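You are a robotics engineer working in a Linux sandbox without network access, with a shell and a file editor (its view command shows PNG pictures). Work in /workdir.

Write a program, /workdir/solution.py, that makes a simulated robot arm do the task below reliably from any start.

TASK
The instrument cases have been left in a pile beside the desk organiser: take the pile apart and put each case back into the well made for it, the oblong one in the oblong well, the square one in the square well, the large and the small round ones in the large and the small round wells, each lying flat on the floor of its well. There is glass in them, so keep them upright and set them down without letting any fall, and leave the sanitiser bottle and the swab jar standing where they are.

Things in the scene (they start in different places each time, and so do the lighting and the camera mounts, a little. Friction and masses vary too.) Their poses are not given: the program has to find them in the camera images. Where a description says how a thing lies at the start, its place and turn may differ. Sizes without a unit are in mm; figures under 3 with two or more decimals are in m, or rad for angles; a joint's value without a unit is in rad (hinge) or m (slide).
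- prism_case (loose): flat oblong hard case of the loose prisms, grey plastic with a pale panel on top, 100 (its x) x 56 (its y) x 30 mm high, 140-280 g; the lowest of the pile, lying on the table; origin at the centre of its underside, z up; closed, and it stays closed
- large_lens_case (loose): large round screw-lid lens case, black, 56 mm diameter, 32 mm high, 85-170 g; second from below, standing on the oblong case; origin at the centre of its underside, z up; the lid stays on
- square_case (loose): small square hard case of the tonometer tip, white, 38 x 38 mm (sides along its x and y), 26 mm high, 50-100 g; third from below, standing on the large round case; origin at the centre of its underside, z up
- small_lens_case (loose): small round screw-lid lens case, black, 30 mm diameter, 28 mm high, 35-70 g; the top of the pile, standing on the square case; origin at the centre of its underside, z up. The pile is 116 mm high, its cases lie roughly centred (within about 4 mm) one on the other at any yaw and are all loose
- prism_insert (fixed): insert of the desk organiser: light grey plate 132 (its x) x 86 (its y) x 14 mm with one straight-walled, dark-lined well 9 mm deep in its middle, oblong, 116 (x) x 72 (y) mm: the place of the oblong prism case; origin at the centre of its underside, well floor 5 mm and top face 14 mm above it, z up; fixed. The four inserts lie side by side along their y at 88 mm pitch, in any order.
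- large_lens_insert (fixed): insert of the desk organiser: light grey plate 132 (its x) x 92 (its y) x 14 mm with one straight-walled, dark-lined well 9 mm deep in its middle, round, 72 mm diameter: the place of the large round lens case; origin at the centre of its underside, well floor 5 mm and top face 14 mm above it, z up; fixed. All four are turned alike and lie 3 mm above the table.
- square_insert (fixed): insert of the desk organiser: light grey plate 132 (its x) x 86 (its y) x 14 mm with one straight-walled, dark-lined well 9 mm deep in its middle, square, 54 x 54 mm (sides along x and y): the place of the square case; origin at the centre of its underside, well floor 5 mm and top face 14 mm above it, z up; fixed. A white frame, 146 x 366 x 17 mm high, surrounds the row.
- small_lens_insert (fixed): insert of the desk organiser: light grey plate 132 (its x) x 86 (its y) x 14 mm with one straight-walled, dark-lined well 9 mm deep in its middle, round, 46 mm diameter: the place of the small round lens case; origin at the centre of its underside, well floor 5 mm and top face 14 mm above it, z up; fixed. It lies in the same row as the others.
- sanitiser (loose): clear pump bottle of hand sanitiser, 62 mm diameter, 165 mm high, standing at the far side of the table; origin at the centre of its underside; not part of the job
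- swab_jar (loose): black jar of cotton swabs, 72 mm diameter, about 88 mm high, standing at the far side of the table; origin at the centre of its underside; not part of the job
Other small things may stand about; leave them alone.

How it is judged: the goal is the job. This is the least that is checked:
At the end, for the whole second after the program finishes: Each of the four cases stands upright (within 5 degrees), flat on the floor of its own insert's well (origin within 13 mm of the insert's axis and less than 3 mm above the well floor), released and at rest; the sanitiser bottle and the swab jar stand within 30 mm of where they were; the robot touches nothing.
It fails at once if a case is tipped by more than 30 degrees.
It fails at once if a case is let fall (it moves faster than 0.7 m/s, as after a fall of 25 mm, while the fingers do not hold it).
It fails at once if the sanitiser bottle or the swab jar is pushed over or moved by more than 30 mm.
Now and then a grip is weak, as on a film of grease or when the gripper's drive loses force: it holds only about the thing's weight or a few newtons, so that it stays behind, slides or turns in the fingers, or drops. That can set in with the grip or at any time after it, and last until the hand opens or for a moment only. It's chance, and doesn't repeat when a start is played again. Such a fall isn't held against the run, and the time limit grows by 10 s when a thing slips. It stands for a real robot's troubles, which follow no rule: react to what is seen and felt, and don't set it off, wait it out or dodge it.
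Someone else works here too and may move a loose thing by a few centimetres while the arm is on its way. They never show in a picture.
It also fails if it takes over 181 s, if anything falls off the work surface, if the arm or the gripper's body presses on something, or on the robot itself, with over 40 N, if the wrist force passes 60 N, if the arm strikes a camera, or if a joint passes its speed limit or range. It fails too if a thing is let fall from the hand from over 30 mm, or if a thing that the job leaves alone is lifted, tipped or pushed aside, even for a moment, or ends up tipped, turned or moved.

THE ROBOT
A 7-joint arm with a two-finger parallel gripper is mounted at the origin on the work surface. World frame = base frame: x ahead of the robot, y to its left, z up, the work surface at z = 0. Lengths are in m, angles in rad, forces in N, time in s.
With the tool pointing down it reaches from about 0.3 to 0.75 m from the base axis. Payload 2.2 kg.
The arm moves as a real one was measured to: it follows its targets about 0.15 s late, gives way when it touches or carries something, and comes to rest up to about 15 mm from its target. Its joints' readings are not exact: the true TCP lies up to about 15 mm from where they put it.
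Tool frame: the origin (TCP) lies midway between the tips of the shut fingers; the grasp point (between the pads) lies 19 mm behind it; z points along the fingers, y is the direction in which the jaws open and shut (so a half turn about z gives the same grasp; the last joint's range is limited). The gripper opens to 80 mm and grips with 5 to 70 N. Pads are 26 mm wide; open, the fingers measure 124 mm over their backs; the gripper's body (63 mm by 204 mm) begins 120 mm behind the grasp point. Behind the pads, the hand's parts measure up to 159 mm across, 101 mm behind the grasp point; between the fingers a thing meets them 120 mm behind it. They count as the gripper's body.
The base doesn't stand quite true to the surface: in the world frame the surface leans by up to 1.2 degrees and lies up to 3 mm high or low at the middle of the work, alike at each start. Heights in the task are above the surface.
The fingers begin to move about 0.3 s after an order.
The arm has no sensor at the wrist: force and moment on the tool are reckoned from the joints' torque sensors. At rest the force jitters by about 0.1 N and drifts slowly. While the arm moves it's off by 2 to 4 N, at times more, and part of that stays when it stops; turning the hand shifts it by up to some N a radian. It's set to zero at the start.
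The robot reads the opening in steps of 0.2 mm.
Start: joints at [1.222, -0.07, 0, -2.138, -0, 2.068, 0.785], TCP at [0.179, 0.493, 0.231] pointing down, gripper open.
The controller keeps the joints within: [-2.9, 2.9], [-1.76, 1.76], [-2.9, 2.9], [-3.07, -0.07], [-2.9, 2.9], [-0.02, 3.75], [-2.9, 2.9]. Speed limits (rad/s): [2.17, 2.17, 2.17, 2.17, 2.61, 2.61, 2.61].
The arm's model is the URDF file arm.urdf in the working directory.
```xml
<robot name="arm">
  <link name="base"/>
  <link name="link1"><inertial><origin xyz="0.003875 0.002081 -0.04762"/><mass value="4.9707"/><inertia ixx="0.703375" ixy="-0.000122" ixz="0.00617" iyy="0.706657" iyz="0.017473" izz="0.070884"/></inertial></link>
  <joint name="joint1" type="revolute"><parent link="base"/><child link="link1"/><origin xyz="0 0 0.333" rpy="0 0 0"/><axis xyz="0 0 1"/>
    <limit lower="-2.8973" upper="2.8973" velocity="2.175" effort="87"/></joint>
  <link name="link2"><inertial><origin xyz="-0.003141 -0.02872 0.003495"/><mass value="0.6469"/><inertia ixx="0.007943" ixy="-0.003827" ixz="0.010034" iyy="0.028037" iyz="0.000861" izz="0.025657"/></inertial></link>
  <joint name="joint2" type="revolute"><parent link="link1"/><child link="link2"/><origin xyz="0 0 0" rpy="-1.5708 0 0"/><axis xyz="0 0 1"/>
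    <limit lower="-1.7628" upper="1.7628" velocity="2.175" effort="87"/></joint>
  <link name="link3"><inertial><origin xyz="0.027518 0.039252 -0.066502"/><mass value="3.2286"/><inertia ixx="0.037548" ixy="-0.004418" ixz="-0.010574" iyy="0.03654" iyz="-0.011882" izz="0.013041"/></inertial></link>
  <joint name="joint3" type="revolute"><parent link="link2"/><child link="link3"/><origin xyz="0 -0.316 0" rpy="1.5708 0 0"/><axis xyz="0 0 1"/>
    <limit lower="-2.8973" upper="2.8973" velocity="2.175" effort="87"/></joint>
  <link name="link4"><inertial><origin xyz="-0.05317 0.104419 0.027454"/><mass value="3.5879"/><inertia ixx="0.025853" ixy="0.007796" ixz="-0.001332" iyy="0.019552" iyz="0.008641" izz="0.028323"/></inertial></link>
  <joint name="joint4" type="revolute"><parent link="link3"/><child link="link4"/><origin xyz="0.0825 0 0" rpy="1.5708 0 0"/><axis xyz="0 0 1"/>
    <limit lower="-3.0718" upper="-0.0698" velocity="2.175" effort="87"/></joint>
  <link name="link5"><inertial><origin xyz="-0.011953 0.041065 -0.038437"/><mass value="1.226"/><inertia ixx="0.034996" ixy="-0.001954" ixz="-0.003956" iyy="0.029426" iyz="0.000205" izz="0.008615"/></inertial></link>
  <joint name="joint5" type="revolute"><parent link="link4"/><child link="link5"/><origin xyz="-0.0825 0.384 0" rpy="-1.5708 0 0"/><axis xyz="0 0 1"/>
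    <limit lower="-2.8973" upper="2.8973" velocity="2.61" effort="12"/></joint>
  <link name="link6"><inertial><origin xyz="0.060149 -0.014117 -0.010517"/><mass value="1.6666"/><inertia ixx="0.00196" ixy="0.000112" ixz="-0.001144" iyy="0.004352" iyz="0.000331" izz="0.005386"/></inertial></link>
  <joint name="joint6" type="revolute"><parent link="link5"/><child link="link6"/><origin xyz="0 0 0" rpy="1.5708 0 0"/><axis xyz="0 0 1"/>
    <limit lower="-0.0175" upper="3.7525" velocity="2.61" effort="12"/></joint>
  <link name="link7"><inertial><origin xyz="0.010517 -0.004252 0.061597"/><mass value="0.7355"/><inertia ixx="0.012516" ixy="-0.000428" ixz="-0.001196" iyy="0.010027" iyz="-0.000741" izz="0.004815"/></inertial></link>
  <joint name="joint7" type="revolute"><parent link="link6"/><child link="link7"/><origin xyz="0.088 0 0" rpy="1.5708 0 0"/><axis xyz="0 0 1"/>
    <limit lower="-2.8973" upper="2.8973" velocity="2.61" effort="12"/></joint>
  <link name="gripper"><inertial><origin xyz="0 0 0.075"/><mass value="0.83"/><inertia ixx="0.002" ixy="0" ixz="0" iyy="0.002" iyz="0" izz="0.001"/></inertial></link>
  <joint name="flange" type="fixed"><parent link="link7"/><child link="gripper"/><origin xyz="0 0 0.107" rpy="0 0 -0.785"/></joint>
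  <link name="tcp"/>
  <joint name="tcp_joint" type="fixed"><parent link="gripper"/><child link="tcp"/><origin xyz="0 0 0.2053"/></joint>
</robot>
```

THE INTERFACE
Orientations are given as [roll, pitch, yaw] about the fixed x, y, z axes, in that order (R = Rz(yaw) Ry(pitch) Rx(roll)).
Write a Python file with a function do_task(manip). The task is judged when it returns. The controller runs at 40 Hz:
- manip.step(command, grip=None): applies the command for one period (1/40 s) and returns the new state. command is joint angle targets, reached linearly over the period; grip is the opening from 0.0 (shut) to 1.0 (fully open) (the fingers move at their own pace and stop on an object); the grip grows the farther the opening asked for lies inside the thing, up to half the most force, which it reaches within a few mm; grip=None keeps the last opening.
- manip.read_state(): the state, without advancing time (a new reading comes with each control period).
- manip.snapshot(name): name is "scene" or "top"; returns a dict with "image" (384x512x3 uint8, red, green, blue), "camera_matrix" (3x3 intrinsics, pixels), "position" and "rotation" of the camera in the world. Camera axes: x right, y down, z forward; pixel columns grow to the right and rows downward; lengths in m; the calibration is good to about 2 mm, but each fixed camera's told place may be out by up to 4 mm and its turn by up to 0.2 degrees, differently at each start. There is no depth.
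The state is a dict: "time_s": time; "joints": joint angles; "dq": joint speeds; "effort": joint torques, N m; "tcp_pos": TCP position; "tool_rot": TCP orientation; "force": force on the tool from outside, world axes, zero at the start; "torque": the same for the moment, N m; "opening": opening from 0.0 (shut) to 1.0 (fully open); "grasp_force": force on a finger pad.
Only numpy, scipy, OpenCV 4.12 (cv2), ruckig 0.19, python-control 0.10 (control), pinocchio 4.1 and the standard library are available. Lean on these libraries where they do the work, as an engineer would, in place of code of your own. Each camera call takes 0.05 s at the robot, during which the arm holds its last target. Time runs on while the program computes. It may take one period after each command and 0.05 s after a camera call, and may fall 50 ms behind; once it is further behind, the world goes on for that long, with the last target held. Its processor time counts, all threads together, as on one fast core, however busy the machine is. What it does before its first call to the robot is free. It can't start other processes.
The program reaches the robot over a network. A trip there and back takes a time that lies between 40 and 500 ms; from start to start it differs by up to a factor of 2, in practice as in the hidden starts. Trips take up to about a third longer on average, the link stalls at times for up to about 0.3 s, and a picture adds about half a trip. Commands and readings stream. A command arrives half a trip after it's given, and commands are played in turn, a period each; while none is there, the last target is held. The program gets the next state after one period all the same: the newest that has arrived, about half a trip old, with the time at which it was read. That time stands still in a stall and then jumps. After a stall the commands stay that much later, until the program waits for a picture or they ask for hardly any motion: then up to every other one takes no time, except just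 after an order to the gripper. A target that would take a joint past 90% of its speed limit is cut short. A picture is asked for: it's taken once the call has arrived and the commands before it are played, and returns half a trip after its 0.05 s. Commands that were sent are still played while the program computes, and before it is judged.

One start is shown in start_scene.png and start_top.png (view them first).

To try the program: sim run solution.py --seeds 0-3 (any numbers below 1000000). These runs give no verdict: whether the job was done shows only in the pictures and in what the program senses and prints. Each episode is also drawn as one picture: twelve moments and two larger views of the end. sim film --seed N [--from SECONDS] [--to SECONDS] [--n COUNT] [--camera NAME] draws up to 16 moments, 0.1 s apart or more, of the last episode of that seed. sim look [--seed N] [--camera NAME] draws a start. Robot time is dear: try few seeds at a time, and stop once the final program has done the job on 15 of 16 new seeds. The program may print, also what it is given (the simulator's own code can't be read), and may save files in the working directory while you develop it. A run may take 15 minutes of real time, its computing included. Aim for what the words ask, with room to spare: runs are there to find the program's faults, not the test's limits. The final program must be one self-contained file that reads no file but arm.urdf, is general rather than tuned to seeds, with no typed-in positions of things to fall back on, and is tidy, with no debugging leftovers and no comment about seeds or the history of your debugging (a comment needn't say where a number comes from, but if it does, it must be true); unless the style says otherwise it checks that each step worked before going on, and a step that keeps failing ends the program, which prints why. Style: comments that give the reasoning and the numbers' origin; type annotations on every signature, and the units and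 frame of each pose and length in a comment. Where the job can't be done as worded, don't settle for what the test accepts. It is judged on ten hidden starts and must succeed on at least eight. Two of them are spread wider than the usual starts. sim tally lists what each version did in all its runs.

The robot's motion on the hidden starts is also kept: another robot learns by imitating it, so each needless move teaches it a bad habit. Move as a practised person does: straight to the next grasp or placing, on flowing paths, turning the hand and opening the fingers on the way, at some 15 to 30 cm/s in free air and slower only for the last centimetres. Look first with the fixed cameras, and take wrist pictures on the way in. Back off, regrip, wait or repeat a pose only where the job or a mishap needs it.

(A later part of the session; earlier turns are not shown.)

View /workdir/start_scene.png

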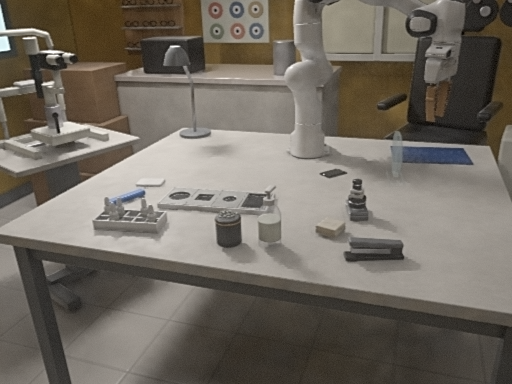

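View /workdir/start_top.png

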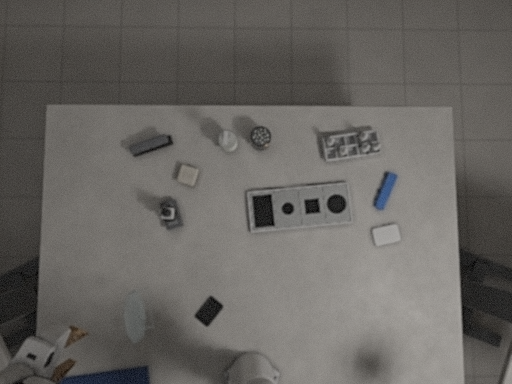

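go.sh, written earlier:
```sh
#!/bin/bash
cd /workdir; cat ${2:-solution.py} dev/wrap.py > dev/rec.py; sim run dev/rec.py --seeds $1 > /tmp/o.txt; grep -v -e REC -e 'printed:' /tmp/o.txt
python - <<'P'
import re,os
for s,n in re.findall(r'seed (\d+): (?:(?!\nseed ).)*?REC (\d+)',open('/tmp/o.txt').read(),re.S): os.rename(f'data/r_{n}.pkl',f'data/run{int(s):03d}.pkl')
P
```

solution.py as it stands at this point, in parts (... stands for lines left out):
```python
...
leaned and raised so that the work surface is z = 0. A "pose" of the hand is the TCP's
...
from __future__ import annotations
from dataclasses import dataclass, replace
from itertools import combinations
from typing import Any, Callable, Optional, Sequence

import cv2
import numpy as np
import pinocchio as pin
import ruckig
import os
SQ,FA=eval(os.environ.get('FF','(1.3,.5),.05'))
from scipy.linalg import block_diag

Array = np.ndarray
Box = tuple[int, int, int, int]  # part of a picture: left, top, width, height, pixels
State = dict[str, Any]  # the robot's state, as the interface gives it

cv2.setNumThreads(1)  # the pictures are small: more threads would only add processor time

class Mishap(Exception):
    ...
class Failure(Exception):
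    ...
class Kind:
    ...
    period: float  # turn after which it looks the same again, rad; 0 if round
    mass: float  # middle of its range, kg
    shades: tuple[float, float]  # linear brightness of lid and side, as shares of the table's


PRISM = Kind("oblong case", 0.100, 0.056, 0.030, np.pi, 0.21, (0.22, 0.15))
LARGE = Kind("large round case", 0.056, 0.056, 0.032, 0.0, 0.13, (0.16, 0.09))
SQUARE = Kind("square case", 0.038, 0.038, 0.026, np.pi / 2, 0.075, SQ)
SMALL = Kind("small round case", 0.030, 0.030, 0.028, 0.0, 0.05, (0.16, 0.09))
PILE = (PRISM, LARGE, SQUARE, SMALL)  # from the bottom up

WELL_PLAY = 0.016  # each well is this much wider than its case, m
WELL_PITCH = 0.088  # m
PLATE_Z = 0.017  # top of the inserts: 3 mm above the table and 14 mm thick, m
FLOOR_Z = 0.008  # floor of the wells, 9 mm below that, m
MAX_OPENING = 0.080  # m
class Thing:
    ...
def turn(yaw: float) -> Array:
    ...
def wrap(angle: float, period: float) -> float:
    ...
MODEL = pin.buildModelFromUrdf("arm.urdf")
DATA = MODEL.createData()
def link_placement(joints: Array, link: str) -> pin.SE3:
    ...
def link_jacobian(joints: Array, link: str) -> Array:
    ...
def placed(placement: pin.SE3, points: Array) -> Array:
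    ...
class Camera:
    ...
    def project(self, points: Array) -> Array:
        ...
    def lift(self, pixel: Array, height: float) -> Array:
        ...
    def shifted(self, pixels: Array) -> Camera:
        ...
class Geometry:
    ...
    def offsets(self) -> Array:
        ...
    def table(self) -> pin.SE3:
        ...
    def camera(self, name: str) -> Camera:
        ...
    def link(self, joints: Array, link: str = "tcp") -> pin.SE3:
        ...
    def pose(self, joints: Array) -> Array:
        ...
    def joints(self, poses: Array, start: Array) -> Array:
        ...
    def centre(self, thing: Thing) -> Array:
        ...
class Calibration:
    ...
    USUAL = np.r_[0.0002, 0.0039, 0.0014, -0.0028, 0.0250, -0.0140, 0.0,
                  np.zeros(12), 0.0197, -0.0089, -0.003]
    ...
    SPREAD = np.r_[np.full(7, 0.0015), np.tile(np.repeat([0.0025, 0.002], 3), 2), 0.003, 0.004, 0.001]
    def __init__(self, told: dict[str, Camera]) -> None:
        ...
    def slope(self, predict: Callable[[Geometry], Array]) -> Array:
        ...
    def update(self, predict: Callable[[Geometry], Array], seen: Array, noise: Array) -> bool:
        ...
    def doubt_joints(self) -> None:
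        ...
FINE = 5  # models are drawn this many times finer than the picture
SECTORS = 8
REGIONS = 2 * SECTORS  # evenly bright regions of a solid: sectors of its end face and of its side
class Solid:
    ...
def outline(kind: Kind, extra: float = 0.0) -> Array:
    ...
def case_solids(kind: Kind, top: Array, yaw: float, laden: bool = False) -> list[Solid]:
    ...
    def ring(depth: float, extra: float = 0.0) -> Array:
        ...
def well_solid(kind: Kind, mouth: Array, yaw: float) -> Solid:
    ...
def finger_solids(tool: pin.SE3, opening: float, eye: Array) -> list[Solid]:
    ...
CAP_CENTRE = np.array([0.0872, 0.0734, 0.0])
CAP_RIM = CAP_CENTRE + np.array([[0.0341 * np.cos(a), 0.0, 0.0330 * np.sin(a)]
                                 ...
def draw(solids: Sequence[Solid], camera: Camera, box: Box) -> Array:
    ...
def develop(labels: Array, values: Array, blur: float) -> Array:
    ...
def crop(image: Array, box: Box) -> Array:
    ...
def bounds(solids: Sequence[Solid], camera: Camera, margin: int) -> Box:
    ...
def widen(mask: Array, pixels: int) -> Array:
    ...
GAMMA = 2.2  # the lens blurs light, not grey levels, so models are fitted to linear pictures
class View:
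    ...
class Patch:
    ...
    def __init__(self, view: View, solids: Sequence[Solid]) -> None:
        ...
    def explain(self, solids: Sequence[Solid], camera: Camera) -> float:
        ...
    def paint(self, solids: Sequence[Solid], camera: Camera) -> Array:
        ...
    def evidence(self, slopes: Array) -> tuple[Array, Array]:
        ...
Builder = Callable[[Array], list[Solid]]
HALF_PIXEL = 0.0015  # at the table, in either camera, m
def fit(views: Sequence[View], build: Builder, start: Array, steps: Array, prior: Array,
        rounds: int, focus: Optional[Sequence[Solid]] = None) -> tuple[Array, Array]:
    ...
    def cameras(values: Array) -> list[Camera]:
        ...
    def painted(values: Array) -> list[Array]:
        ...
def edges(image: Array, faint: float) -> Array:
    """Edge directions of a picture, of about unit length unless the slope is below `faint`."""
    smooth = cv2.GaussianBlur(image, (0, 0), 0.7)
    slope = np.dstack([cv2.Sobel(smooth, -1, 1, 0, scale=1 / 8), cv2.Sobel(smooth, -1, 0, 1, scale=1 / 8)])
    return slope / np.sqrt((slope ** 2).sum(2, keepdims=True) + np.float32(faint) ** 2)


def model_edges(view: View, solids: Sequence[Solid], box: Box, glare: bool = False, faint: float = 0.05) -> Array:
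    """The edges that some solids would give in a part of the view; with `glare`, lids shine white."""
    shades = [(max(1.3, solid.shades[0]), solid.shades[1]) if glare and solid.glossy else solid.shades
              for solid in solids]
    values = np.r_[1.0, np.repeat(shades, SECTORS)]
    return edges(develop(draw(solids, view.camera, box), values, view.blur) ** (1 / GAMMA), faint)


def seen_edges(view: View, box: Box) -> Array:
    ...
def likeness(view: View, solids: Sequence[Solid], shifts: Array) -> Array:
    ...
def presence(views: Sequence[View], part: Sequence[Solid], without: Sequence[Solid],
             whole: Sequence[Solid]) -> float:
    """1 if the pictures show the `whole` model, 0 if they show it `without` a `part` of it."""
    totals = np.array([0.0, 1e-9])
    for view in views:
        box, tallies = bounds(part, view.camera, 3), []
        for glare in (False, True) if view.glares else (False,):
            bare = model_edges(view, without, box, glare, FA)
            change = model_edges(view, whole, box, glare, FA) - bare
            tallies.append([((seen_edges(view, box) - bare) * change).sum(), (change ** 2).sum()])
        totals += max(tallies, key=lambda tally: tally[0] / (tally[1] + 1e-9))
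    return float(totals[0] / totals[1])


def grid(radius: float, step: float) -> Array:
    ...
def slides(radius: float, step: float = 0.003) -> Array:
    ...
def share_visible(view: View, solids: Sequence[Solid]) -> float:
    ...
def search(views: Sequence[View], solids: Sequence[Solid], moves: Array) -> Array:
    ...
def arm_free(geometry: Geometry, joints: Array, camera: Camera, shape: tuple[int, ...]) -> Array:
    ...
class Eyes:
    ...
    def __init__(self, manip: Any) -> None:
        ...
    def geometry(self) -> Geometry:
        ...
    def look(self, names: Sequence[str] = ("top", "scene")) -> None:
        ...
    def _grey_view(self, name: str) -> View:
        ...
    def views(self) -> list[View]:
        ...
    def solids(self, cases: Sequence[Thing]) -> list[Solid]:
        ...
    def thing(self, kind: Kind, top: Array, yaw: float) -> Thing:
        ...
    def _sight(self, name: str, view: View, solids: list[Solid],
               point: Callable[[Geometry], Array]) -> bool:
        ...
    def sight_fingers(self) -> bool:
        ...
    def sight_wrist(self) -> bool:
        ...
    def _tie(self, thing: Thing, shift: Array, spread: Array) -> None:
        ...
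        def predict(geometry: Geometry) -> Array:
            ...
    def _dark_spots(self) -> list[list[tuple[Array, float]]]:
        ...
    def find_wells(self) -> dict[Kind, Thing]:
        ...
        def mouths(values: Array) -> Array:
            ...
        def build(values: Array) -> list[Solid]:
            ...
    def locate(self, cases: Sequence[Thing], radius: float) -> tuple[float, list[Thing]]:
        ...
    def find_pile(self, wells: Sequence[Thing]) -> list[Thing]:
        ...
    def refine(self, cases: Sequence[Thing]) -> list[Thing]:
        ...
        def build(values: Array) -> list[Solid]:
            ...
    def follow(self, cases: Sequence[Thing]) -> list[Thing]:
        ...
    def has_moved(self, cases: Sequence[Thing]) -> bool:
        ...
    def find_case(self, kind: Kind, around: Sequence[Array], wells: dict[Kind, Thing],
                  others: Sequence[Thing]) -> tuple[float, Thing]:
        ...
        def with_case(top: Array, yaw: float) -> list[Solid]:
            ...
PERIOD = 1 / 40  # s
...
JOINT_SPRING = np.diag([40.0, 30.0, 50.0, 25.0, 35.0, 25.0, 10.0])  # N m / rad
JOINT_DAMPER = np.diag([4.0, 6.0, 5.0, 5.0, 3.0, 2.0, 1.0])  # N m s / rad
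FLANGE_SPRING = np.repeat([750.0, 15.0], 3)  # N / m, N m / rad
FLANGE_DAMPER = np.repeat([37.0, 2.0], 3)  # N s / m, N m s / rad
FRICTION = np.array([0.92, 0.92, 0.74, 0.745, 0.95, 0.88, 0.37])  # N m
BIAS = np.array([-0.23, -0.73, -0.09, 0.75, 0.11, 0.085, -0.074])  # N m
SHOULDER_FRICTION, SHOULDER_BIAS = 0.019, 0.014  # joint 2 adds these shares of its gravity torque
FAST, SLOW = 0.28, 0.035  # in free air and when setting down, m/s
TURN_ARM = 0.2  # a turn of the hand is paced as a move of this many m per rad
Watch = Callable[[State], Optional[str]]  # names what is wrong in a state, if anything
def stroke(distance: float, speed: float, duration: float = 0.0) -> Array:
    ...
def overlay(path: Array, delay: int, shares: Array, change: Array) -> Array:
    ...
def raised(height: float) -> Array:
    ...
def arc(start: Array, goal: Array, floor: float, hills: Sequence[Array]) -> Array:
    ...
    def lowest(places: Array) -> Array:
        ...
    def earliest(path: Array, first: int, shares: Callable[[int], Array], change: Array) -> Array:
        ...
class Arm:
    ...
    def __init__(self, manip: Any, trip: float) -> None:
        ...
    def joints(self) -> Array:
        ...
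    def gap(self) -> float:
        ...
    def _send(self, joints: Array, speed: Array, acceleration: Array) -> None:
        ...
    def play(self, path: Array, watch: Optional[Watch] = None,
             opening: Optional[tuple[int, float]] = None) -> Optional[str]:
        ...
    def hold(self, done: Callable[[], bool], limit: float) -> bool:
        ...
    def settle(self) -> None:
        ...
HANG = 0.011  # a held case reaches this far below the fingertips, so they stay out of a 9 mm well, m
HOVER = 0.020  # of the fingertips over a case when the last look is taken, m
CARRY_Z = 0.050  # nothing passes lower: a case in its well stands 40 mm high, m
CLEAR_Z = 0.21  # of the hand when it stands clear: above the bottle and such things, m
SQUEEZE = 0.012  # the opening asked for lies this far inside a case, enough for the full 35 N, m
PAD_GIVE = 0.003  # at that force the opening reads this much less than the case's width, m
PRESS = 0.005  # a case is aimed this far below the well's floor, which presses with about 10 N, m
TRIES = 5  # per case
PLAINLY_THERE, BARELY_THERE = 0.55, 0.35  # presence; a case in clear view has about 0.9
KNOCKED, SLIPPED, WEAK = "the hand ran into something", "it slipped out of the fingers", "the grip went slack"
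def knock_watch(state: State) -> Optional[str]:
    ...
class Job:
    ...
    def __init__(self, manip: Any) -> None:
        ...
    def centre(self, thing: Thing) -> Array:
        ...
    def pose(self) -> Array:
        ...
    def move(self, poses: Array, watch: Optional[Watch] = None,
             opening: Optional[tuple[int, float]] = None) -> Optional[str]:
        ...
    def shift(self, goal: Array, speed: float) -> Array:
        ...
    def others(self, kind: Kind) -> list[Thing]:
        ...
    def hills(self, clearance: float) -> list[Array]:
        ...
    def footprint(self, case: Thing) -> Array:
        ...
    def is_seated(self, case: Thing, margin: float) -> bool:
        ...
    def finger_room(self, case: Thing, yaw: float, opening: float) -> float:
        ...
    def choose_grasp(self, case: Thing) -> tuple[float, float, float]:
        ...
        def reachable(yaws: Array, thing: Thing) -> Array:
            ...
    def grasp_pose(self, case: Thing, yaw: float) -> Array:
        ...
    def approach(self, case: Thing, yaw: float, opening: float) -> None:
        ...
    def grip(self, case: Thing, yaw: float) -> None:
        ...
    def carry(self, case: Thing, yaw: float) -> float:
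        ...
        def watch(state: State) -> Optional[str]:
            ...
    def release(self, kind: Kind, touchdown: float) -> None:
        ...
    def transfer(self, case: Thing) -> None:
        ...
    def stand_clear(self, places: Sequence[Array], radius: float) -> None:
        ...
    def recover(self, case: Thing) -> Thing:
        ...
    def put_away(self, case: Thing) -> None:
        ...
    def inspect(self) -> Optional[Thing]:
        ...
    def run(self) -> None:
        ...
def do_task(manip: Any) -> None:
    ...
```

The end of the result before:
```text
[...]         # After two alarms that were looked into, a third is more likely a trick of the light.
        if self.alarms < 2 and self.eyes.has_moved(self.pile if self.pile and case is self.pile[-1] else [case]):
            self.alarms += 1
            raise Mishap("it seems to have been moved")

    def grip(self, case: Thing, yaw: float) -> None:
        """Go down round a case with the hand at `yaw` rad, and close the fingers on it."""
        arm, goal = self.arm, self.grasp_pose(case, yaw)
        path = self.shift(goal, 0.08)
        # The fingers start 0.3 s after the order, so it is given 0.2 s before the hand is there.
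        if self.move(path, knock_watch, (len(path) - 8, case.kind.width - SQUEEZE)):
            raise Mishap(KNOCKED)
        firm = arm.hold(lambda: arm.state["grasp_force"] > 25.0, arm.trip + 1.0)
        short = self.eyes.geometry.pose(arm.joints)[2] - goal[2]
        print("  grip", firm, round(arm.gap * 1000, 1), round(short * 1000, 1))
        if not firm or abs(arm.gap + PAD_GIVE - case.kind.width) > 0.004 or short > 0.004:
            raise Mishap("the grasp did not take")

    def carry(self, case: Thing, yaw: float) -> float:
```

```bash
cd /workdir && sed -n 800,940p solution.py
```

```bash
cd /workdir && sed -n 1198,1363p solution.py; cat dev/go.sh dev/inject.py dev/t2.py dev/replay.py dev/lone.py dev/fin.py
```

```text
        self.fitted_in = views[1]
        return fitted

    def follow(self, cases: Sequence[Thing]) -> list[Thing]:
        """Find a stack afresh, within 7 cm of where it was."""
        if cases and share_visible(self.views()[0], self.solids(cases)) > 0.7:
            score, moved = self.locate(cases, 0.07)
            if score > 0.5:
                cases = moved
        return self.refine(cases) if cases else []

    def has_moved(self, cases: Sequence[Thing]) -> bool:
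        """Whether the scene picture shows a stack, or its top case, elsewhere than when it was fitted."""
        now, moves = self.views()[-1], slides(0.07)
        then = replace(self.fitted_in, camera=now.camera)
        # From the side, the white case by itself is too like the table to be told.
        for part in [cases] if cases[-1].kind is SQUARE else [cases, cases[-1:]]:
            before, after = (search([view], self.solids(part), moves) for view in (then, now))
            was = before[np.linalg.norm(moves, axis=1) < 0.010].argmax()
            # Whatever else looked like it before may do so again; only a change counts. At rest
            # this figure stays below about 0.03, and 15 mm straight away from the camera gives 0.1.
            if (after.max() - after[was]) - (before.max() - before[was]) > 0.06:
                return True
        return False

    def find_case(self, kind: Kind, around: Sequence[Array], wells: dict[Kind, Thing],
                  others: Sequence[Thing]) -> tuple[float, Thing]:
        """The presence and the likeliest place of a lone case: its well, or within 7 cm of `around` (m).

        Wells and `others` look much like it, so guesses are judged with those drawn in as well.
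        """
        views, geometry = self.views(), self.geometry
        mouths = {k: well_solid(k, geometry.centre(well), well.yaw) for k, well in wells.items()}
        scenery, beside = list(mouths.values()), self.solids(others)
        # It may stand on the table, in a well, aslant on a rim, on a plate or on another case.
        aslant = (FLOOR_Z + PLATE_Z) / 2
        levels = [0.0, FLOOR_Z, aslant, PLATE_Z] + [other.top for other in others]
        # In its own well it shows few edges, so those places are guessed at in any case.
        guesses = []
        for move in slides(0.013, 0.004):
            base = FLOOR_Z if np.linalg.norm(move) < WELL_PLAY / 2 else aslant
            guesses.append((np.r_[(geometry.centre(wells[kind]) + move)[:2], base + kind.height], wells[kind].yaw))
        moves = np.vstack([slides(0.07) + [0.0, 0.0, level] for level in levels])
        ranked = []
        for place in around:
            top = np.r_[place[:2], kind.height]
            for yaw in np.arange(0.0, kind.period, np.pi / 12) if kind.period else [0.0]:
                scores = search(views, case_solids(kind, top, yaw), moves)
                ranked += [(scores[i], top + moves[i], yaw) for i in np.argsort(-scores)[:200]]
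        peaks: list[tuple[Array, float]] = []
        for _, top, yaw in sorted(ranked, key=lambda entry: -entry[0]):
            if len(peaks) < 25 and all(np.linalg.norm(top - other) > 0.0065 for other, _ in peaks):
                peaks.append((top, yaw))

        def with_case(top: Array, yaw: float) -> list[Solid]:
            """Everything in painting order; the scene camera looks from large x."""
            own = case_solids(kind, top, yaw)
            neighbour = min(others, key=lambda other: np.linalg.norm(geometry.centre(other) - top), default=None)
            behind = neighbour and top[2] - kind.height < PLATE_Z + 0.001 and top[0] < geometry.centre(neighbour)[0]
            return scenery + (own + beside if behind else beside + own)

        judged = sorted(((presence(views, case_solids(kind, top, yaw), scenery + beside, with_case(top, yaw)), top, yaw)
                         for top, yaw in guesses + peaks), key=lambda entry: -entry[0])
        score, best, yaw = judged[0]
        print("   found", kind.name, round(score, 2), best * 1000)
        # Among the good guesses close to the best, let the brightness of every pixel decide.
        close = [(top, yaw) for _, top, yaw in judged if np.linalg.norm(top - best) < 0.013][:12]
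        focus = [solid for top, yaw in close for solid in case_solids(kind, top, yaw)[:1]]
        patches = [Patch(view, focus) for view in views]
        top, yaw = min(close, key=lambda guess: sum(patch.explain(with_case(*guess), view.camera)
                                                    for patch, view in zip(patches, views)))
        values, _ = fit(views, lambda v: with_case(np.r_[v[:2], top[2]], v[2]), np.r_[top[:2], yaw, 0.0, 0.0],
                        np.array([HALF_PIXEL, HALF_PIXEL, 2 * HALF_PIXEL / kind.length, 0.6, 0.6]),
                        np.diag(np.array([0.004, 0.004, 0.2, 0.5, 0.5]) ** -2.0), 6, focus)
        self.fitted_in = views[1]
        return score, self.thing(kind, np.r_[values[:2], top[2]], values[2])


# ---------------------------------------------------------------------------------- moving

PERIOD = 1 / 40  # s

# The arm behaves as springs and dampers, in the joints and at the flange, that pull against
# dry friction and a steady bias. These figures were checked against a recording of free moves.
JOINT_SPRING = np.diag([40.0, 30.0, 50.0, 25.0, 35.0, 25.0, 10.0])  # N m / rad
JOINT_DAMPER = np.diag([4.0, 6.0, 5.0, 5.0, 3.0, 2.0, 1.0])  # N m s / rad
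FLANGE_SPRING = np.repeat([750.0, 15.0], 3)  # N / m, N m / rad
FLANGE_DAMPER = np.repeat([37.0, 2.0], 3)  # N s / m, N m s / rad
FRICTION = np.array([0.92, 0.92, 0.74, 0.745, 0.95, 0.88, 0.37])  # N m
BIAS = np.array([-0.23, -0.73, -0.09, 0.75, 0.11, 0.085, -0.074])  # N m
SHOULDER_FRICTION, SHOULDER_BIAS = 0.019, 0.014  # joint 2 adds these shares of its gravity torque

FAST, SLOW = 0.28, 0.035  # in free air and when setting down, m/s
TURN_ARM = 0.2  # a turn of the hand is paced as a move of this many m per rad

Watch = Callable[[State], Optional[str]]  # names what is wrong in a state, if anything


def stroke(distance: float, speed: float, duration: float = 0.0) -> Array:
    """Share done after each period of a jerk-limited move of `distance` m lasting >= `duration` s."""
    task, trajectory = ruckig.InputParameter(1), ruckig.Trajectory(1)
    distance = max(abs(distance), 1e-4)
    task.target_position, task.max_velocity = [distance], [speed]
    task.max_acceleration, task.max_jerk = [0.8], [5.0]  # gentle enough for glass; m/s^2, m/s^3
    task.minimum_duration = max(duration, 0.3)
    ruckig.Ruckig(1).calculate(task, trajectory)
    times = np.minimum(np.arange(1, trajectory.duration / PERIOD + 1) * PERIOD, trajectory.duration)
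    return np.array([trajectory.at_time(time)[0][0] for time in times]) / distance


def overlay(path: Array, delay: int, shares: Array, change: Array) -> Array:
    """A path of poses with a stroke by `change` added to it, begun `delay` periods in."""
    length = max(len(path), delay + len(shares))
    shares = np.pad(np.r_[np.zeros(delay), shares], (0, length - delay - len(shares)), "edge")
    return np.pad(path, ((0, length - len(path)), (0, 0)), "edge") + np.outer(shares, change)


def raised(height: float) -> Array:
    """The change of pose that lifts the hand by `height` m."""
    return np.array([0.0, 0.0, height, 0.0, 0.0, 0.0])


def arc(start: Array, goal: Array, floor: float, hills: Sequence[Array]) -> Array:
    """Poses, one per period, of a flowing move up, across and down.

    The TCP stays above `floor` m and above `hills` ([x, y, z] m, each 125 mm in radius: half
    the oblong case's diagonal and half the open hand), except in steep funnels over its ends.
    Each stroke begins as early as that allows, so the corners come out round.
    """
    def lowest(places: Array) -> Array:
        heights = np.full(len(places), floor)
        for hill in hills:
            near = np.linalg.norm(places[:, :2] - hill[:2], axis=1) < 0.125
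            heights[near] = np.maximum(heights[near], hill[2])
        for end, steepness in ((start, 10.0), (goal, 4.0)):
            away = np.linalg.norm(places[:, :2] - end[:2], axis=1)
            heights = np.where(away < 0.02, np.minimum(heights, end[2] + steepness * away), heights)
        return heights

    def earliest(path: Array, first: int, shares: Callable[[int], Array], change: Array) -> Array:
        for delay in range(first, len(path), 2):
```

```text
            raise Mishap("the grasp did not take")

    def carry(self, case: Thing, yaw: float) -> float:
        """Take the held case to its well and down, with the hand at `yaw` rad.

        Returns how far (m) above the expected height the hand was stopped.
        """
        arm, geometry, start = self.arm, self.eyes.geometry, self.pose()
        # The jaws centre the case between them; across the pads it stays as it was taken.
        across, _, hang = geometry.link(arm.joints).actInv(self.centre(case) - [0.0, 0.0, case.kind.height])
        goal = np.r_[self.centre(self.wells[case.kind])[:2] - across * turn(yaw)[:2, 0], FLOOR_Z + hang, 0.0, 0.0, yaw]
        above = PLATE_Z - FLOOR_Z + 0.008  # the slow part begins 8 mm over the well's mouth, m
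        # Rise by a case's height before going across, lest one that stays behind be dragged along.
        hills = self.hills(HANG + 0.010) + [start[:3] + [0.0, 0.0, case.kind.height - HANG + 0.003]]
        path = arc(start, goal + raised(above), CARRY_Z + HANG, hills)
        path = overlay(path, len(path) - 7, stroke(above + PRESS, SLOW), raised(-above - PRESS))

        def watch(state: State) -> Optional[str]:
            if state["opening"] * MAX_OPENING < case.kind.width - SQUEEZE + 0.003:
                return SLIPPED
            self.last_held = np.array(state["tcp_pos"])
            # A slack grip is given up while the case can still go straight back; after
            # that, the well is the nearest safe place for it.
            if state["grasp_force"] < 12.0 and np.linalg.norm((self.pose() - start)[:2]) < 0.004:
                return WEAK
            return knock_watch(state)

        arm.load = case.kind.mass
        trouble = self.move(path, watch)
        arm.settle()
        trouble = SLIPPED if watch(arm.state) == SLIPPED else trouble
        miss = geometry.pose(arm.joints) - goal
        print("  down", trouble, miss * 1000, round(arm.gap * 1000, 1), round(arm.state["grasp_force"]), round(arm.state["time_s"], 1))
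        # Pressing hard over the well only means that the case hangs low and is already down.
        if trouble is None or (trouble == KNOCKED and np.linalg.norm(miss[:2]) < 0.004):
            return miss[2]
        if trouble != SLIPPED:  # put it back where it stood
            self.move(arc(self.pose(), start + raised(0.010), start[2], hills if trouble == KNOCKED else []))
            self.move(self.shift(start, SLOW))
        raise Mishap(trouble)

    def release(self, kind: Kind, touchdown: float) -> None:
        """Let go of a case that stopped the hand `touchdown` m high; meanwhile look at the pile."""
        arm, opening = self.arm, kind.width + 0.011  # a little only: there are neighbours
        arm.load, arm.opening = 0.0, opening
        # While the fingers get going, take the pressure off, and keep the tips out of the well.
        rest = self.eyes.geometry.pose(arm.joints)[2] + max(0.0, -0.0015 - touchdown)
        self.move(self.shift(self.pose() + raised(rest - self.pose()[2]), FAST))
        if self.pile:
            self.eyes.look()
            print("  B", self.eyes.sight_fingers(), self.eyes.sight_wrist(), (self.eyes.geometry.pose(self.arm.joints)[:2] - self.centre(self.wells[kind])[:2]) * 1000)
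            self.pile = self.eyes.follow(self.pile)
        if not arm.hold(lambda: arm.gap > opening - 0.004, arm.trip + 1.0):
            raise Mishap("the fingers did not open")

    def transfer(self, case: Thing) -> None:
        """One try at moving a case into its well."""
        take, leave, opening = self.choose_grasp(case)
        self.approach(case, take, opening)
        self.grip(case, take)
        self.pile = [each for each in self.pile if each.kind is not case.kind]
        touchdown = self.carry(case, leave)
        self.release(case.kind, touchdown)
        # The floor is met within about 1 mm of where expected. One end on the rim stops the
        # hand about 4 mm high, and so may a case that has slid down in the fingers.
        if touchdown > 0.002:
            raise Mishap(f"it touched down {touchdown * 1000:.0f} mm high")
        if touchdown > -0.002:  # else it gave way in a weak grip, and the last look must decide
            self.felt_down.add(case.kind)
        well = self.wells[case.kind]
        self.seated[case.kind] = self.eyes.thing(
            case.kind, np.r_[self.centre(well)[:2], FLOOR_Z + case.kind.height], well.yaw)

    def stand_clear(self, places: Sequence[Array], radius: float) -> None:
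        """Make the least move that lets both cameras see `radius` m round `places` (m), and look."""
        geometry, start = self.eyes.geometry, self.pose()
        points = np.vstack([np.r_[place[:2], 0.03] + slides(radius, radius / 2) for place in places])
        hidden = []
        for move in slides(0.30, 0.05):
            goal = np.r_[start[:2] + move[:2], CLEAR_Z, 0.0, 0.0, np.clip(start[5], -0.8, 0.8)]
            # Keep within easy reach, and a hand's width short of the things at the far side.
            if not (0.3 < goal[0] < 0.62 and np.hypot(*goal[:2]) < 0.7):
                continue
            joints, count = geometry.joints(np.linspace(start, goal, 5), self.arm.plan)[-1], 0
            for name in ("top", "scene"):
                camera, shape = geometry.camera(name), self.eyes.colour["scene"].shape[:2]
                columns, rows = np.clip(camera.project(points), 0, np.array(shape[::-1]) - 1).astype(int).T
                count += np.count_nonzero(~arm_free(geometry, joints, camera, shape)[rows, columns])
            hidden.append((count, goal))
            if count == 0:
                break
        goal = min(hidden, key=lambda entry: entry[0])[1]
        self.move(arc(start, goal, CARRY_Z + 0.02, self.hills(0.045)))
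        self.eyes.look()

    def recover(self, case: Thing) -> Thing:
        """After a mishap: let go, stand clear, and find the case and the rest of the pile again."""
        arm, kind = self.arm, case.kind
        arm.load = 0.0
        if arm.opening < kind.width:
            arm.opening = kind.width + 0.011
            arm.hold(lambda: arm.gap > kind.width + 0.007, arm.trip + 1.0)
        places = [self.centre(case) if self.last_held is None else self.last_held]
        self.stand_clear(places, 0.06)
        self.pile = self.eyes.follow([each for each in self.pile if each.kind is not kind])
        score, found = self.eyes.find_case(kind, places, self.wells, self.others(kind))
        if score < PLAINLY_THERE:  # it may have rolled or bounced: try all round
            wider = [places[0] + move for move in slides(0.15, 0.1)]
            self.stand_clear(wider, 0.04)
            score, found = self.eyes.find_case(kind, wider, self.wells, self.others(kind))
        if score < BARELY_THERE:
            raise Failure(f"the {kind.name} is not to be seen standing upright")
        if self.pile and abs(found.top - kind.height - self.pile[-1].top) < 0.001:
            self.pile = self.eyes.refine(self.pile + [found])
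            return self.pile[-1]
        return found

    def put_away(self, case: Thing) -> None:
        """Get one case into its well, trying again after mishaps."""
        self.alarms = 0
        for _ in range(TRIES):
            self.last_held = None
            self.felt_down.discard(case.kind)
            try:
                self.transfer(case)
                return
            except Mishap as mishap:
                print(f"The {case.kind.name}: {mishap}; looking again.")
            case = self.recover(case)
            if self.is_seated(case, 0.001):
                self.seated[case.kind] = case
                return
        raise Failure(f"the {case.kind.name} is still not in its well after {TRIES} tries")

    def inspect(self) -> Optional[Thing]:
        """Take the hand away and look at the wells; returns a case that is not seated, if any."""
        self.stand_clear([self.centre(well) for well in self.wells.values()], 0.05)
        for kind, well in self.wells.items():
            score, case = self.eyes.find_case(kind, [self.centre(well)], self.wells, self.others(kind))
            if score < BARELY_THERE:
                raise Failure(f"the {kind.name} is not to be seen in or near its well")
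            # If it was felt to stand on the floor, a near miss is the camera's.
            if not self.is_seated(case, -0.003 if kind in self.felt_down else 0.001):
                return case
        return None

    def run(self) -> None:
        """Do the job."""
        while self.pile:
            self.put_away(self.pile[-1])
        for _ in range(TRIES):
            stray = self.inspect()
            if stray is None:
                return
            print(f"The {stray.kind.name} is not seated; setting it again.")
            self.put_away(stray)
        raise Failure("a case keeps looking out of its well")


def do_task(manip: Any) -> None:
    """Put the four cases into their wells, or stop and say why not."""
    try:
        Job(manip).run()
        print("All four cases are in their wells.")
    except (Failure, Mishap) as reason:
        print(f"Stopped: {reason}.")
#!/bin/bash
cd /workdir; cat ${2:-solution.py} dev/wrap.py > dev/rec.py; sim run dev/rec.py --seeds $1 > /tmp/o.txt; grep -v -e REC -e 'printed:' /tmp/o.txt
python - <<'P'
import re,os
for s,n in re.findall(r'seed (\d+): (?:(?!\nseed ).)*?REC (\d+)',open('/tmp/o.txt').read(),re.S): os.rename(f'data/r_{n}.pkl',f'data/run{int(s):03d}.pkl')
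P

_carry=Job.carry; _appr=Job.approach; _done=set()
def _c(self,case,yaw):
    k=case.kind
    if k in _done or k.name not in PLAN: return _carry(self,case,yaw)
    _done.add(k); mode=PLAN[k.name]; w=self.wells[k]; W=self.centre(w); s=self.pose(); u=(W-s[:3])[:2]; u/=np.linalg.norm(u)
    if mode[0]=='rim':
        self.wells[k]=self.eyes.thing(k,W+mode[1],w.yaw); r=_carry(self,case,yaw); self.wells[k]=w; return r
    if mode[0]=='table': g=np.r_[s[:2]+u*mode[1],HANG+.001,0,0,mode[2]]
    if mode[0]=='plate': g=np.r_[W[:2]+mode[1],PLATE_Z+HANG+.001,0,0,mode[2]]
    if mode[0]=='pile': g=s+np.r_[mode[1],0.001,0,0,mode[2]]
    self.arm.load=k.mass; self.move(arc(s,g+raised(.01),g[2]+.02 if mode[0]=='pile' else .06,self.hills(.025))); self.move(self.shift(g,SLOW)); self.arm.settle()
    self.arm.opening=k.width+.012; self.arm.load=0; self.arm.hold(lambda:False,.8); self.move(self.shift(g+raised(.05),FAST))
    print('INJECTED',k.name,g*1000); self.last_held=g[:3]+[.02,-.02,0]; raise Mishap(SLIPPED)
Job.carry=_c
from util import *
ims=[];E=[]
_loc=Eyes.locate
def loc(self,*a):
    r=_loc(self,*a); SC.append(r[0]); return r
Eyes.locate=loc
_up=Calibration.update
def up(self,p,seen,noise):
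    d=seen-p(self.best); r=_up(self,p,seen,noise); UP.append(f'{d}{"" if r else "X"}'); return r
Calibration.update=up
for f in sorted(glob.glob('data/s??.pkl')):
    SC=[];UP=[];t0=time.process_time()
    e=Eyes(Fake(pickle.load(open(f,'rb'))[1])); w=e.find_wells(); t1=time.process_time(); p=e.find_pile(list(w.values())); ims+=show(LAST[-2:]); t2=time.process_time()
    ok=e.sight_fingers()
    C=np.array([e.geometry.centre(c)[:2] for c in p])
    print(f[5:8],np.sort(SC)[::-1][:3],C[0],(np.diff(C,axis=0)*1000).ravel().round(1),' '.join(UP),'t %.2f %.2f %.2f'%(t1-t0,t2-t1,time.process_time()-t2)); E.append(e.geometry.errors*1000)
print(np.mean(E,0),np.std(E,0),sep='\n');sheet(ims,'/tmp/a.png')
from util import *
import builtins,io,contextlib
from multiprocessing import Pool
MV=os.environ.get('MV')
def grips(log):
    G=[];on=False
    for i,(c,p,g,s) in enumerate(log):
        if s['grasp_force']>25 and not on: on=True; a=s['joints']
        if on and s['grasp_force']>1: b=s['joints']
        if on and s['grasp_force']==0: on=False; G.append((a,b,i))
    return G
def one(n):
    log,pics=pickle.load(open(f'data/run{n:03d}.pkl','rb')); F=Fake(pics); ims=[]; txt=''
    with contextlib.redirect_stdout(io.StringIO()):
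        e=Eyes(F); w=e.find_wells(); pile=e.find_pile(list(w.values())); ims+=show(LAST[-2:]); e.sight_fingers()
        G=grips(log); est={k:[] for k in PILE}
        for c in pile: est[c.kind].append(c)
        k=0
        while F.i<len(pics)-2:
            at=pics[F.i][0]; two=pics[F.i][1]=='top'; e.look(['top','scene'] if two else ['scene']); e.sight_fingers()
            if two: e.sight_wrist()
            z=e.geometry.pose(e.joints)[2]
            if MV and z>.04 and pile and len(G)<=4 and F.i<len(pics)-4:
                e.has_moved(pile); txt+='\n    %d same %s'%(len(pile),np.array(e.dbg)); keep=e.grey['scene']
                for d in ([.008,.002,0],[-.015,-.004,0],[0,.005,0],[.03,.01,0]):
                    cam=e.geometry.camera('scene'); c=e.geometry.centre(pile[-1]); sh=cam.project(c+d)-cam.project(c)
                    e.grey['scene']=replace(keep,edges=cv2.warpAffine(keep.edges,np.c_[np.eye(2),sh],(512,384))); e.has_moved(pile); txt+=' %s'%np.array(e.dbg[:2])
                e.grey['scene']=keep
            if z<.032 and len(pile)>1 and two:
                pile=e.follow(pile[:-1]); ims+=show(LAST[-2:])
                for c in pile: est[c.kind].append(c)
        e.look(); g=e.geometry; seated={k:e.thing(k,np.r_[g.centre(t)[:2],FLOOR_Z+k.height],t.yaw) for k,t in w.items()}; E=[np.nan]*4
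        for j,(k,(a,b,_)) in enumerate(zip(PILE[::-1],G)):
            sc,c=e.find_case(k,[g.centre(w[k])],w,[seated[o] for o in PILE if o is not k]); txt+=" (%.2f)"%sc; c=c if sc>.35 else None
            if c is None or len(G)>4: continue
            tr=g.link(b).actInv(g.centre(c))[0]; T=g.link(a)
            er=[(T.actInv(g.centre(x))[0]-tr)*1000 for x in est[k]]; E[j]=er[-1]; txt+=f' {k.name[:5]} {np.round(er,1)}'
        if len(G)<4 or n==10: txt+=str(np.array([g.centre(x)[:2]*1000 for x in est[LARGE]]).ravel())
    return n,txt,E,ims
if __name__=='__main__':
    N=[int(f[8:11]) for f in sorted(glob.glob('data/run0[0-4]?.pkl'))]; SHOW=[int(a) for a in sys.argv[1:]]; ims=[];EE=[]
    for n,txt,E,im in Pool(4).map(one,N):
        print(n,txt); EE.append(E)
        if n in SHOW: ims+=im
    print('mean',np.nanmean(EE,0),'rms',np.sqrt(np.nanmean(np.square(EE),0)),'max',np.nanmax(np.abs(EE),0))
    if ims: sheet([cv2.resize(i,None,fx=1.6,fy=1.6,interpolation=cv2.INTER_NEAREST) for i in ims],'/tmp/a.png')
from util import *
import io,contextlib
from multiprocessing import Pool
KN={k.name:k for k in PILE}
EX={12:{5:(SMALL,'table',[.619,.135,.012,0,0,0],3),13:(SQUARE,'plate',[.62625,-.1213,.029,0,0,.5],2)},13:{10:(SQUARE,'table',[.5626,.170,.012,0,0,.3],2)}}
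def one(n):
    log,pics=pickle.load(open(f'data/run{n:03d}.pkl','rb')); F=Fake(pics); out=[];ims=[]
    with contextlib.redirect_stdout(io.StringIO()):
        e=Eyes(F); w=e.find_wells(); pile=e.find_pile(list(w.values())); e.sight_fingers(); F.i=2; e.look(); e.sight_fingers(); e.sight_wrist(); done=[]; g=e.geometry
        for i,p in enumerate(pics):
            if p[4]: k,mode,T,pl=p[4]; k=KN[k]; oth=[e.thing(KN[a],b,c) for a,b,c in pl]
            elif i in EX.get(n,{}): k,mode,T,m=EX[n][i]; T=np.array(T); oth=pile[:m]
            else: continue
            F.i=i-1; e.look(); t0=time.process_time()
            sc,c=e.find_case(k,[T[:3]+[.03,-.03,0]],w,oth+done); t=time.process_time()-t0; ims+=show(LAST[-2:]); d=g.centre(c)
            j=Job.__new__(Job); j.eyes=e; j.wells=w
            ab=[e.find_case(o.kind,[T[:3]],w,oth+done+[c])[0] for o in oth[-1:]]
            out.append('%d %s %s sc %.2f err %s z %.0f yaw %.2f seated %s absent %s t %.1f'%(n,k.name[:5],mode,sc,((d[:2]-T[:2])*1000).round(1),(d[2]-k.height)*1000,wrap(c.yaw-T[5],k.period) if k.period else 0,j.is_seated(c,.001),np.array(ab),t)); done.append(c)
    return out,ims
if __name__=='__main__':
    R=Pool(4).map(one,[12,13,50,51,52,53,54,55]); print('\n'.join(sorted(sum([r[0] for r in R],[]),key=lambda x:x[3:]))); sheet(sum([r[1] for r in R],[]),'/tmp/a.png')
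from util import *
ims=[]
for n in sys.argv[1:]:
    log,pics=pickle.load(open(f'data/run{int(n):03d}.pkl','rb'))
    e=Eyes(Fake(pics)); w=e.find_wells(); c=np.mean([e.geometry.centre(t) for t in w.values()],0)
    for p,(a,b) in zip(pics[-2:],((60,26),(66,26))):
        u,v=e.geometry.camera(p[1]).project(c).astype(int)
        im=cv2.resize(p[2]['image'][v-b:v+b,u-a:u+a,::-1],None,fx=7,fy=7,interpolation=cv2.INTER_CUBIC); im=cv2.convertScaleAbs(im,alpha=1.3); cv2.putText(im,n,(5,25),0,1,(0,0,255),2); ims.append(im)
sheet(ims,'/tmp/a.png')
```

```bash
cd /workdir && cp solution.py dev/solution_pre_clean.py && python - <<'P'
import re
s=open('solution.py').read()
def rep(a,b,n=1):
    global s
    assert s.count(a)>=1,(a,s.count(a))
    if n==1: assert s.count(a)==1,(a,s.count(a))
    s=s.replace(a,b)
rep("import os\nSQ,FA=eval(os.environ.get('FF','(1.3,.5),.05'))\n","")
rep("0.075, SQ)","0.075, (1.3, 0.5))")
rep(", glare: bool = False, faint: float = 0.05)",", glare: bool = False)")
rep("** (1 / GAMMA), faint)","** (1 / GAMMA), 0.05)")
rep(", glare, FA)",", glare)",2)
s=re.sub(r'\n *print\("   (found|spare)".*','',s)
s=re.sub(r'\n *print\("  (grip|down)".*','',s)
s=re.sub(r'\n *print\("  B".*','\n            self.eyes.sight_fingers()\n            self.eyes.sight_wrist()',s)
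rep("""        places = [self.centre(case) if self.last_held is None else self.last_held]
        self.stand_clear""","""        # It lies where it was last felt in the hand or, as that reading is late, still at its start.
        places = [self.centre(case)]
        if self.last_held is not None and np.linalg.norm((self.last_held - places[0])[:2]) > 0.02:
            places.insert(0, self.last_held)
        self.stand_clear""")
rep("""        # Rise by a case's height before going across, lest one that stays behind be dragged along.
""","""        # The tips rise above where the lid was before going across, so as not to drag along a
        # case that stays behind.
""")
open('solution.py','w').write(s)
P
grep -n "print(" solution.py; cat dev/wrap.py dev/util.py; cd dev; OMP_NUM_THREADS=1 true
```

```bash
cd /workdir && export OMP_NUM_THREADS=1 && PYTHONPATH=dev:. python dev/t2.py | cut -c1-120; PYTHONPATH=dev:. python dev/replay.py; sim tally
```

```text
1100:    def footprint(self, case: Thing) -> Array:
1108:        spare = min(cv2.pointPolygonTest(mouth, tuple(point), True) for point in self.footprint(case))
1119:        for shape, top in [(frame, PLATE_Z)] + [(self.footprint(o), o.top) for o in self.others(case.kind)]:
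1324:                print(f"The {case.kind.name}: {mishap}; looking again.")
1351:            print(f"The {stray.kind.name} is not seated; setting it again.")
1360:        print("All four cases are in their wells.")
1362:        print(f"Stopped: {reason}.")

import pickle as _pk, time as _tm, traceback as _tb
np.set_printoptions(precision=2,suppress=True,linewidth=200)
_task=do_task
class _Rec:
    def __init__(s,m): s.m=m; s.log=[]; s.pics=[]; s.plan=None
    def step(s,c,g=None):
        r=s.m.step(c,g); s.log.append((np.array(c),_ARM[-1].plan.copy(),g,r)); return r
    def read_state(s): return s.m.read_state()
    def snapshot(s,n):
        r=s.m.snapshot(n); s.pics.append((len(s.log),n,r,s.m.read_state(),0)); return r
_ARM=[];_i=Arm.__init__
def _init(self,*a): _i(self,*a); _ARM.append(self)
Arm.__init__=_init
def do_task(manip):
    r=_Rec(manip)
    try: _task(r)
    except Exception: print(_tb.format_exc())
    for _ in range(1):
        r.snapshot('top'); r.snapshot('scene')
    n=_tm.time_ns(); print('REC',n); _pk.dump((r.log,r.pics),open(f'data/r_{n}.pkl','wb'))
import sys,pickle,glob,time,os
sys.path.insert(0,'/workdir')
import solution as S
from solution import *
np.set_printoptions(precision=2,suppress=True,linewidth=220)
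class Fake:
    def __init__(s,pics): s.pics=pics; s.i=0
    def snapshot(s,n):
        p=s.pics[s.i]; assert p[1]==n; s.i+=1; s.st=p[3]; return p[2]
    def read_state(s): return s.st
LAST=[]
_init=S.Patch.__init__
def init(self,view,solids): _init(self,view,solids); self.view=view; LAST.append(self)
S.Patch.__init__=init
def show(patches,s=3,g=1/2.2):
    o=[]
    for p in patches:
        h,w=p.box[3],p.box[2]; a=np.maximum(crop(p.view.image,p.box),0)**g; b=np.zeros(h*w);b[p.use]=np.maximum(p.seen-p.residual,0)**g; r=np.zeros(h*w);r[p.use]=p.residual*p.trust**.5
        k=230/a.max()
        im=np.vstack([a*k,b.reshape(h,w)*k,128+r.reshape(h,w)*20])
        o.append(cv2.resize(np.clip(im,0,255).astype(np.uint8),None,fx=s,fy=s,interpolation=cv2.INTER_NEAREST))
    return o
def sheet(ims,fn,W=1800):
    rows=[[]]
    for i in ims:
        if sum(a.shape[1] for a in rows[-1])+i.shape[1]>W: rows.append([])
        rows[-1].append(i)
    R=[]
    for r in rows:
        H=max(a.shape[0] for a in r); z=np.hstack([np.pad(a,[(0,H-a.shape[0]),(0,0)]+[(0,0)]*(a.ndim-2)) for a in r]); R.append(np.pad(z,[(0,4),(0,W-z.shape[1])]+[(0,0)]*(z.ndim-2)))
    cv2.imwrite(fn,np.vstack(R))
```

```text
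version 1, dev/probe1.py: 2 runs, on seeds 0-1; peak wrist force 1 N, highest fall 0 mm, largest shift of a thing to be left alone 0 mm
version 2, dev/probe2.py: 1 runs, on seeds 3; peak wrist force 2 N, highest fall 0 mm, largest shift of a thing to be left alone 0 mm
version 3, dev/probe3.py: 20 runs, on seeds 2-21; peak wrist force 0 N, highest fall 0 mm, largest shift of a thing to be left alone 0 mm
version 4, dev/rec.py: 2 runs, on seeds 0-1; peak wrist force 10 N, highest fall 0 mm, largest shift of a thing to be left alone 0 mm
version 5, dev/rec.py: 6 runs, on seeds 1-6; peak wrist force 10 N, highest fall 0 mm, largest shift of a thing to be left alone 0 mm
version 6, dev/rec.py: 6 runs, on seeds 6-11; peak wrist force 13 N, highest fall 0 mm, largest shift of a thing to be left alone 0 mm
version 7, dev/rec.py: 1 runs, on seeds 12; peak wrist force 10 N, highest fall 0 mm, largest shift of a thing to be left alone 0 mm
version 8, dev/rec.py: 1 runs, on seeds 13; peak wrist force 17 N, highest fall 1 mm, largest shift of a thing to be left alone 0 mm
version 9, dev/rec.py: 6 runs, on seeds 50-55; peak wrist force 4 N, highest fall 1 mm, largest shift of a thing to be left alone 0 mm
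The program as it stands hasn't run.
Traceback (most recent call last):
  File "/workdir/dev/t2.py", line 1, in <module>
    from util import *
  File "/workdir/dev/util.py", line 3, in <module>
    import solution as S
  File "/workdir/solution.py", line 22, in <module>
    import cv2
ModuleNotFoundError: No module named 'cv2'
Traceback (most recent call last):
  File "/workdir/dev/replay.py", line 1, in <module>
    from util import *
  File "/workdir/dev/util.py", line 3, in <module>
    import solution as S
  File "/workdir/solution.py", line 22, in <module>
    import cv2
ModuleNotFoundError: No module named 'cv2'
```

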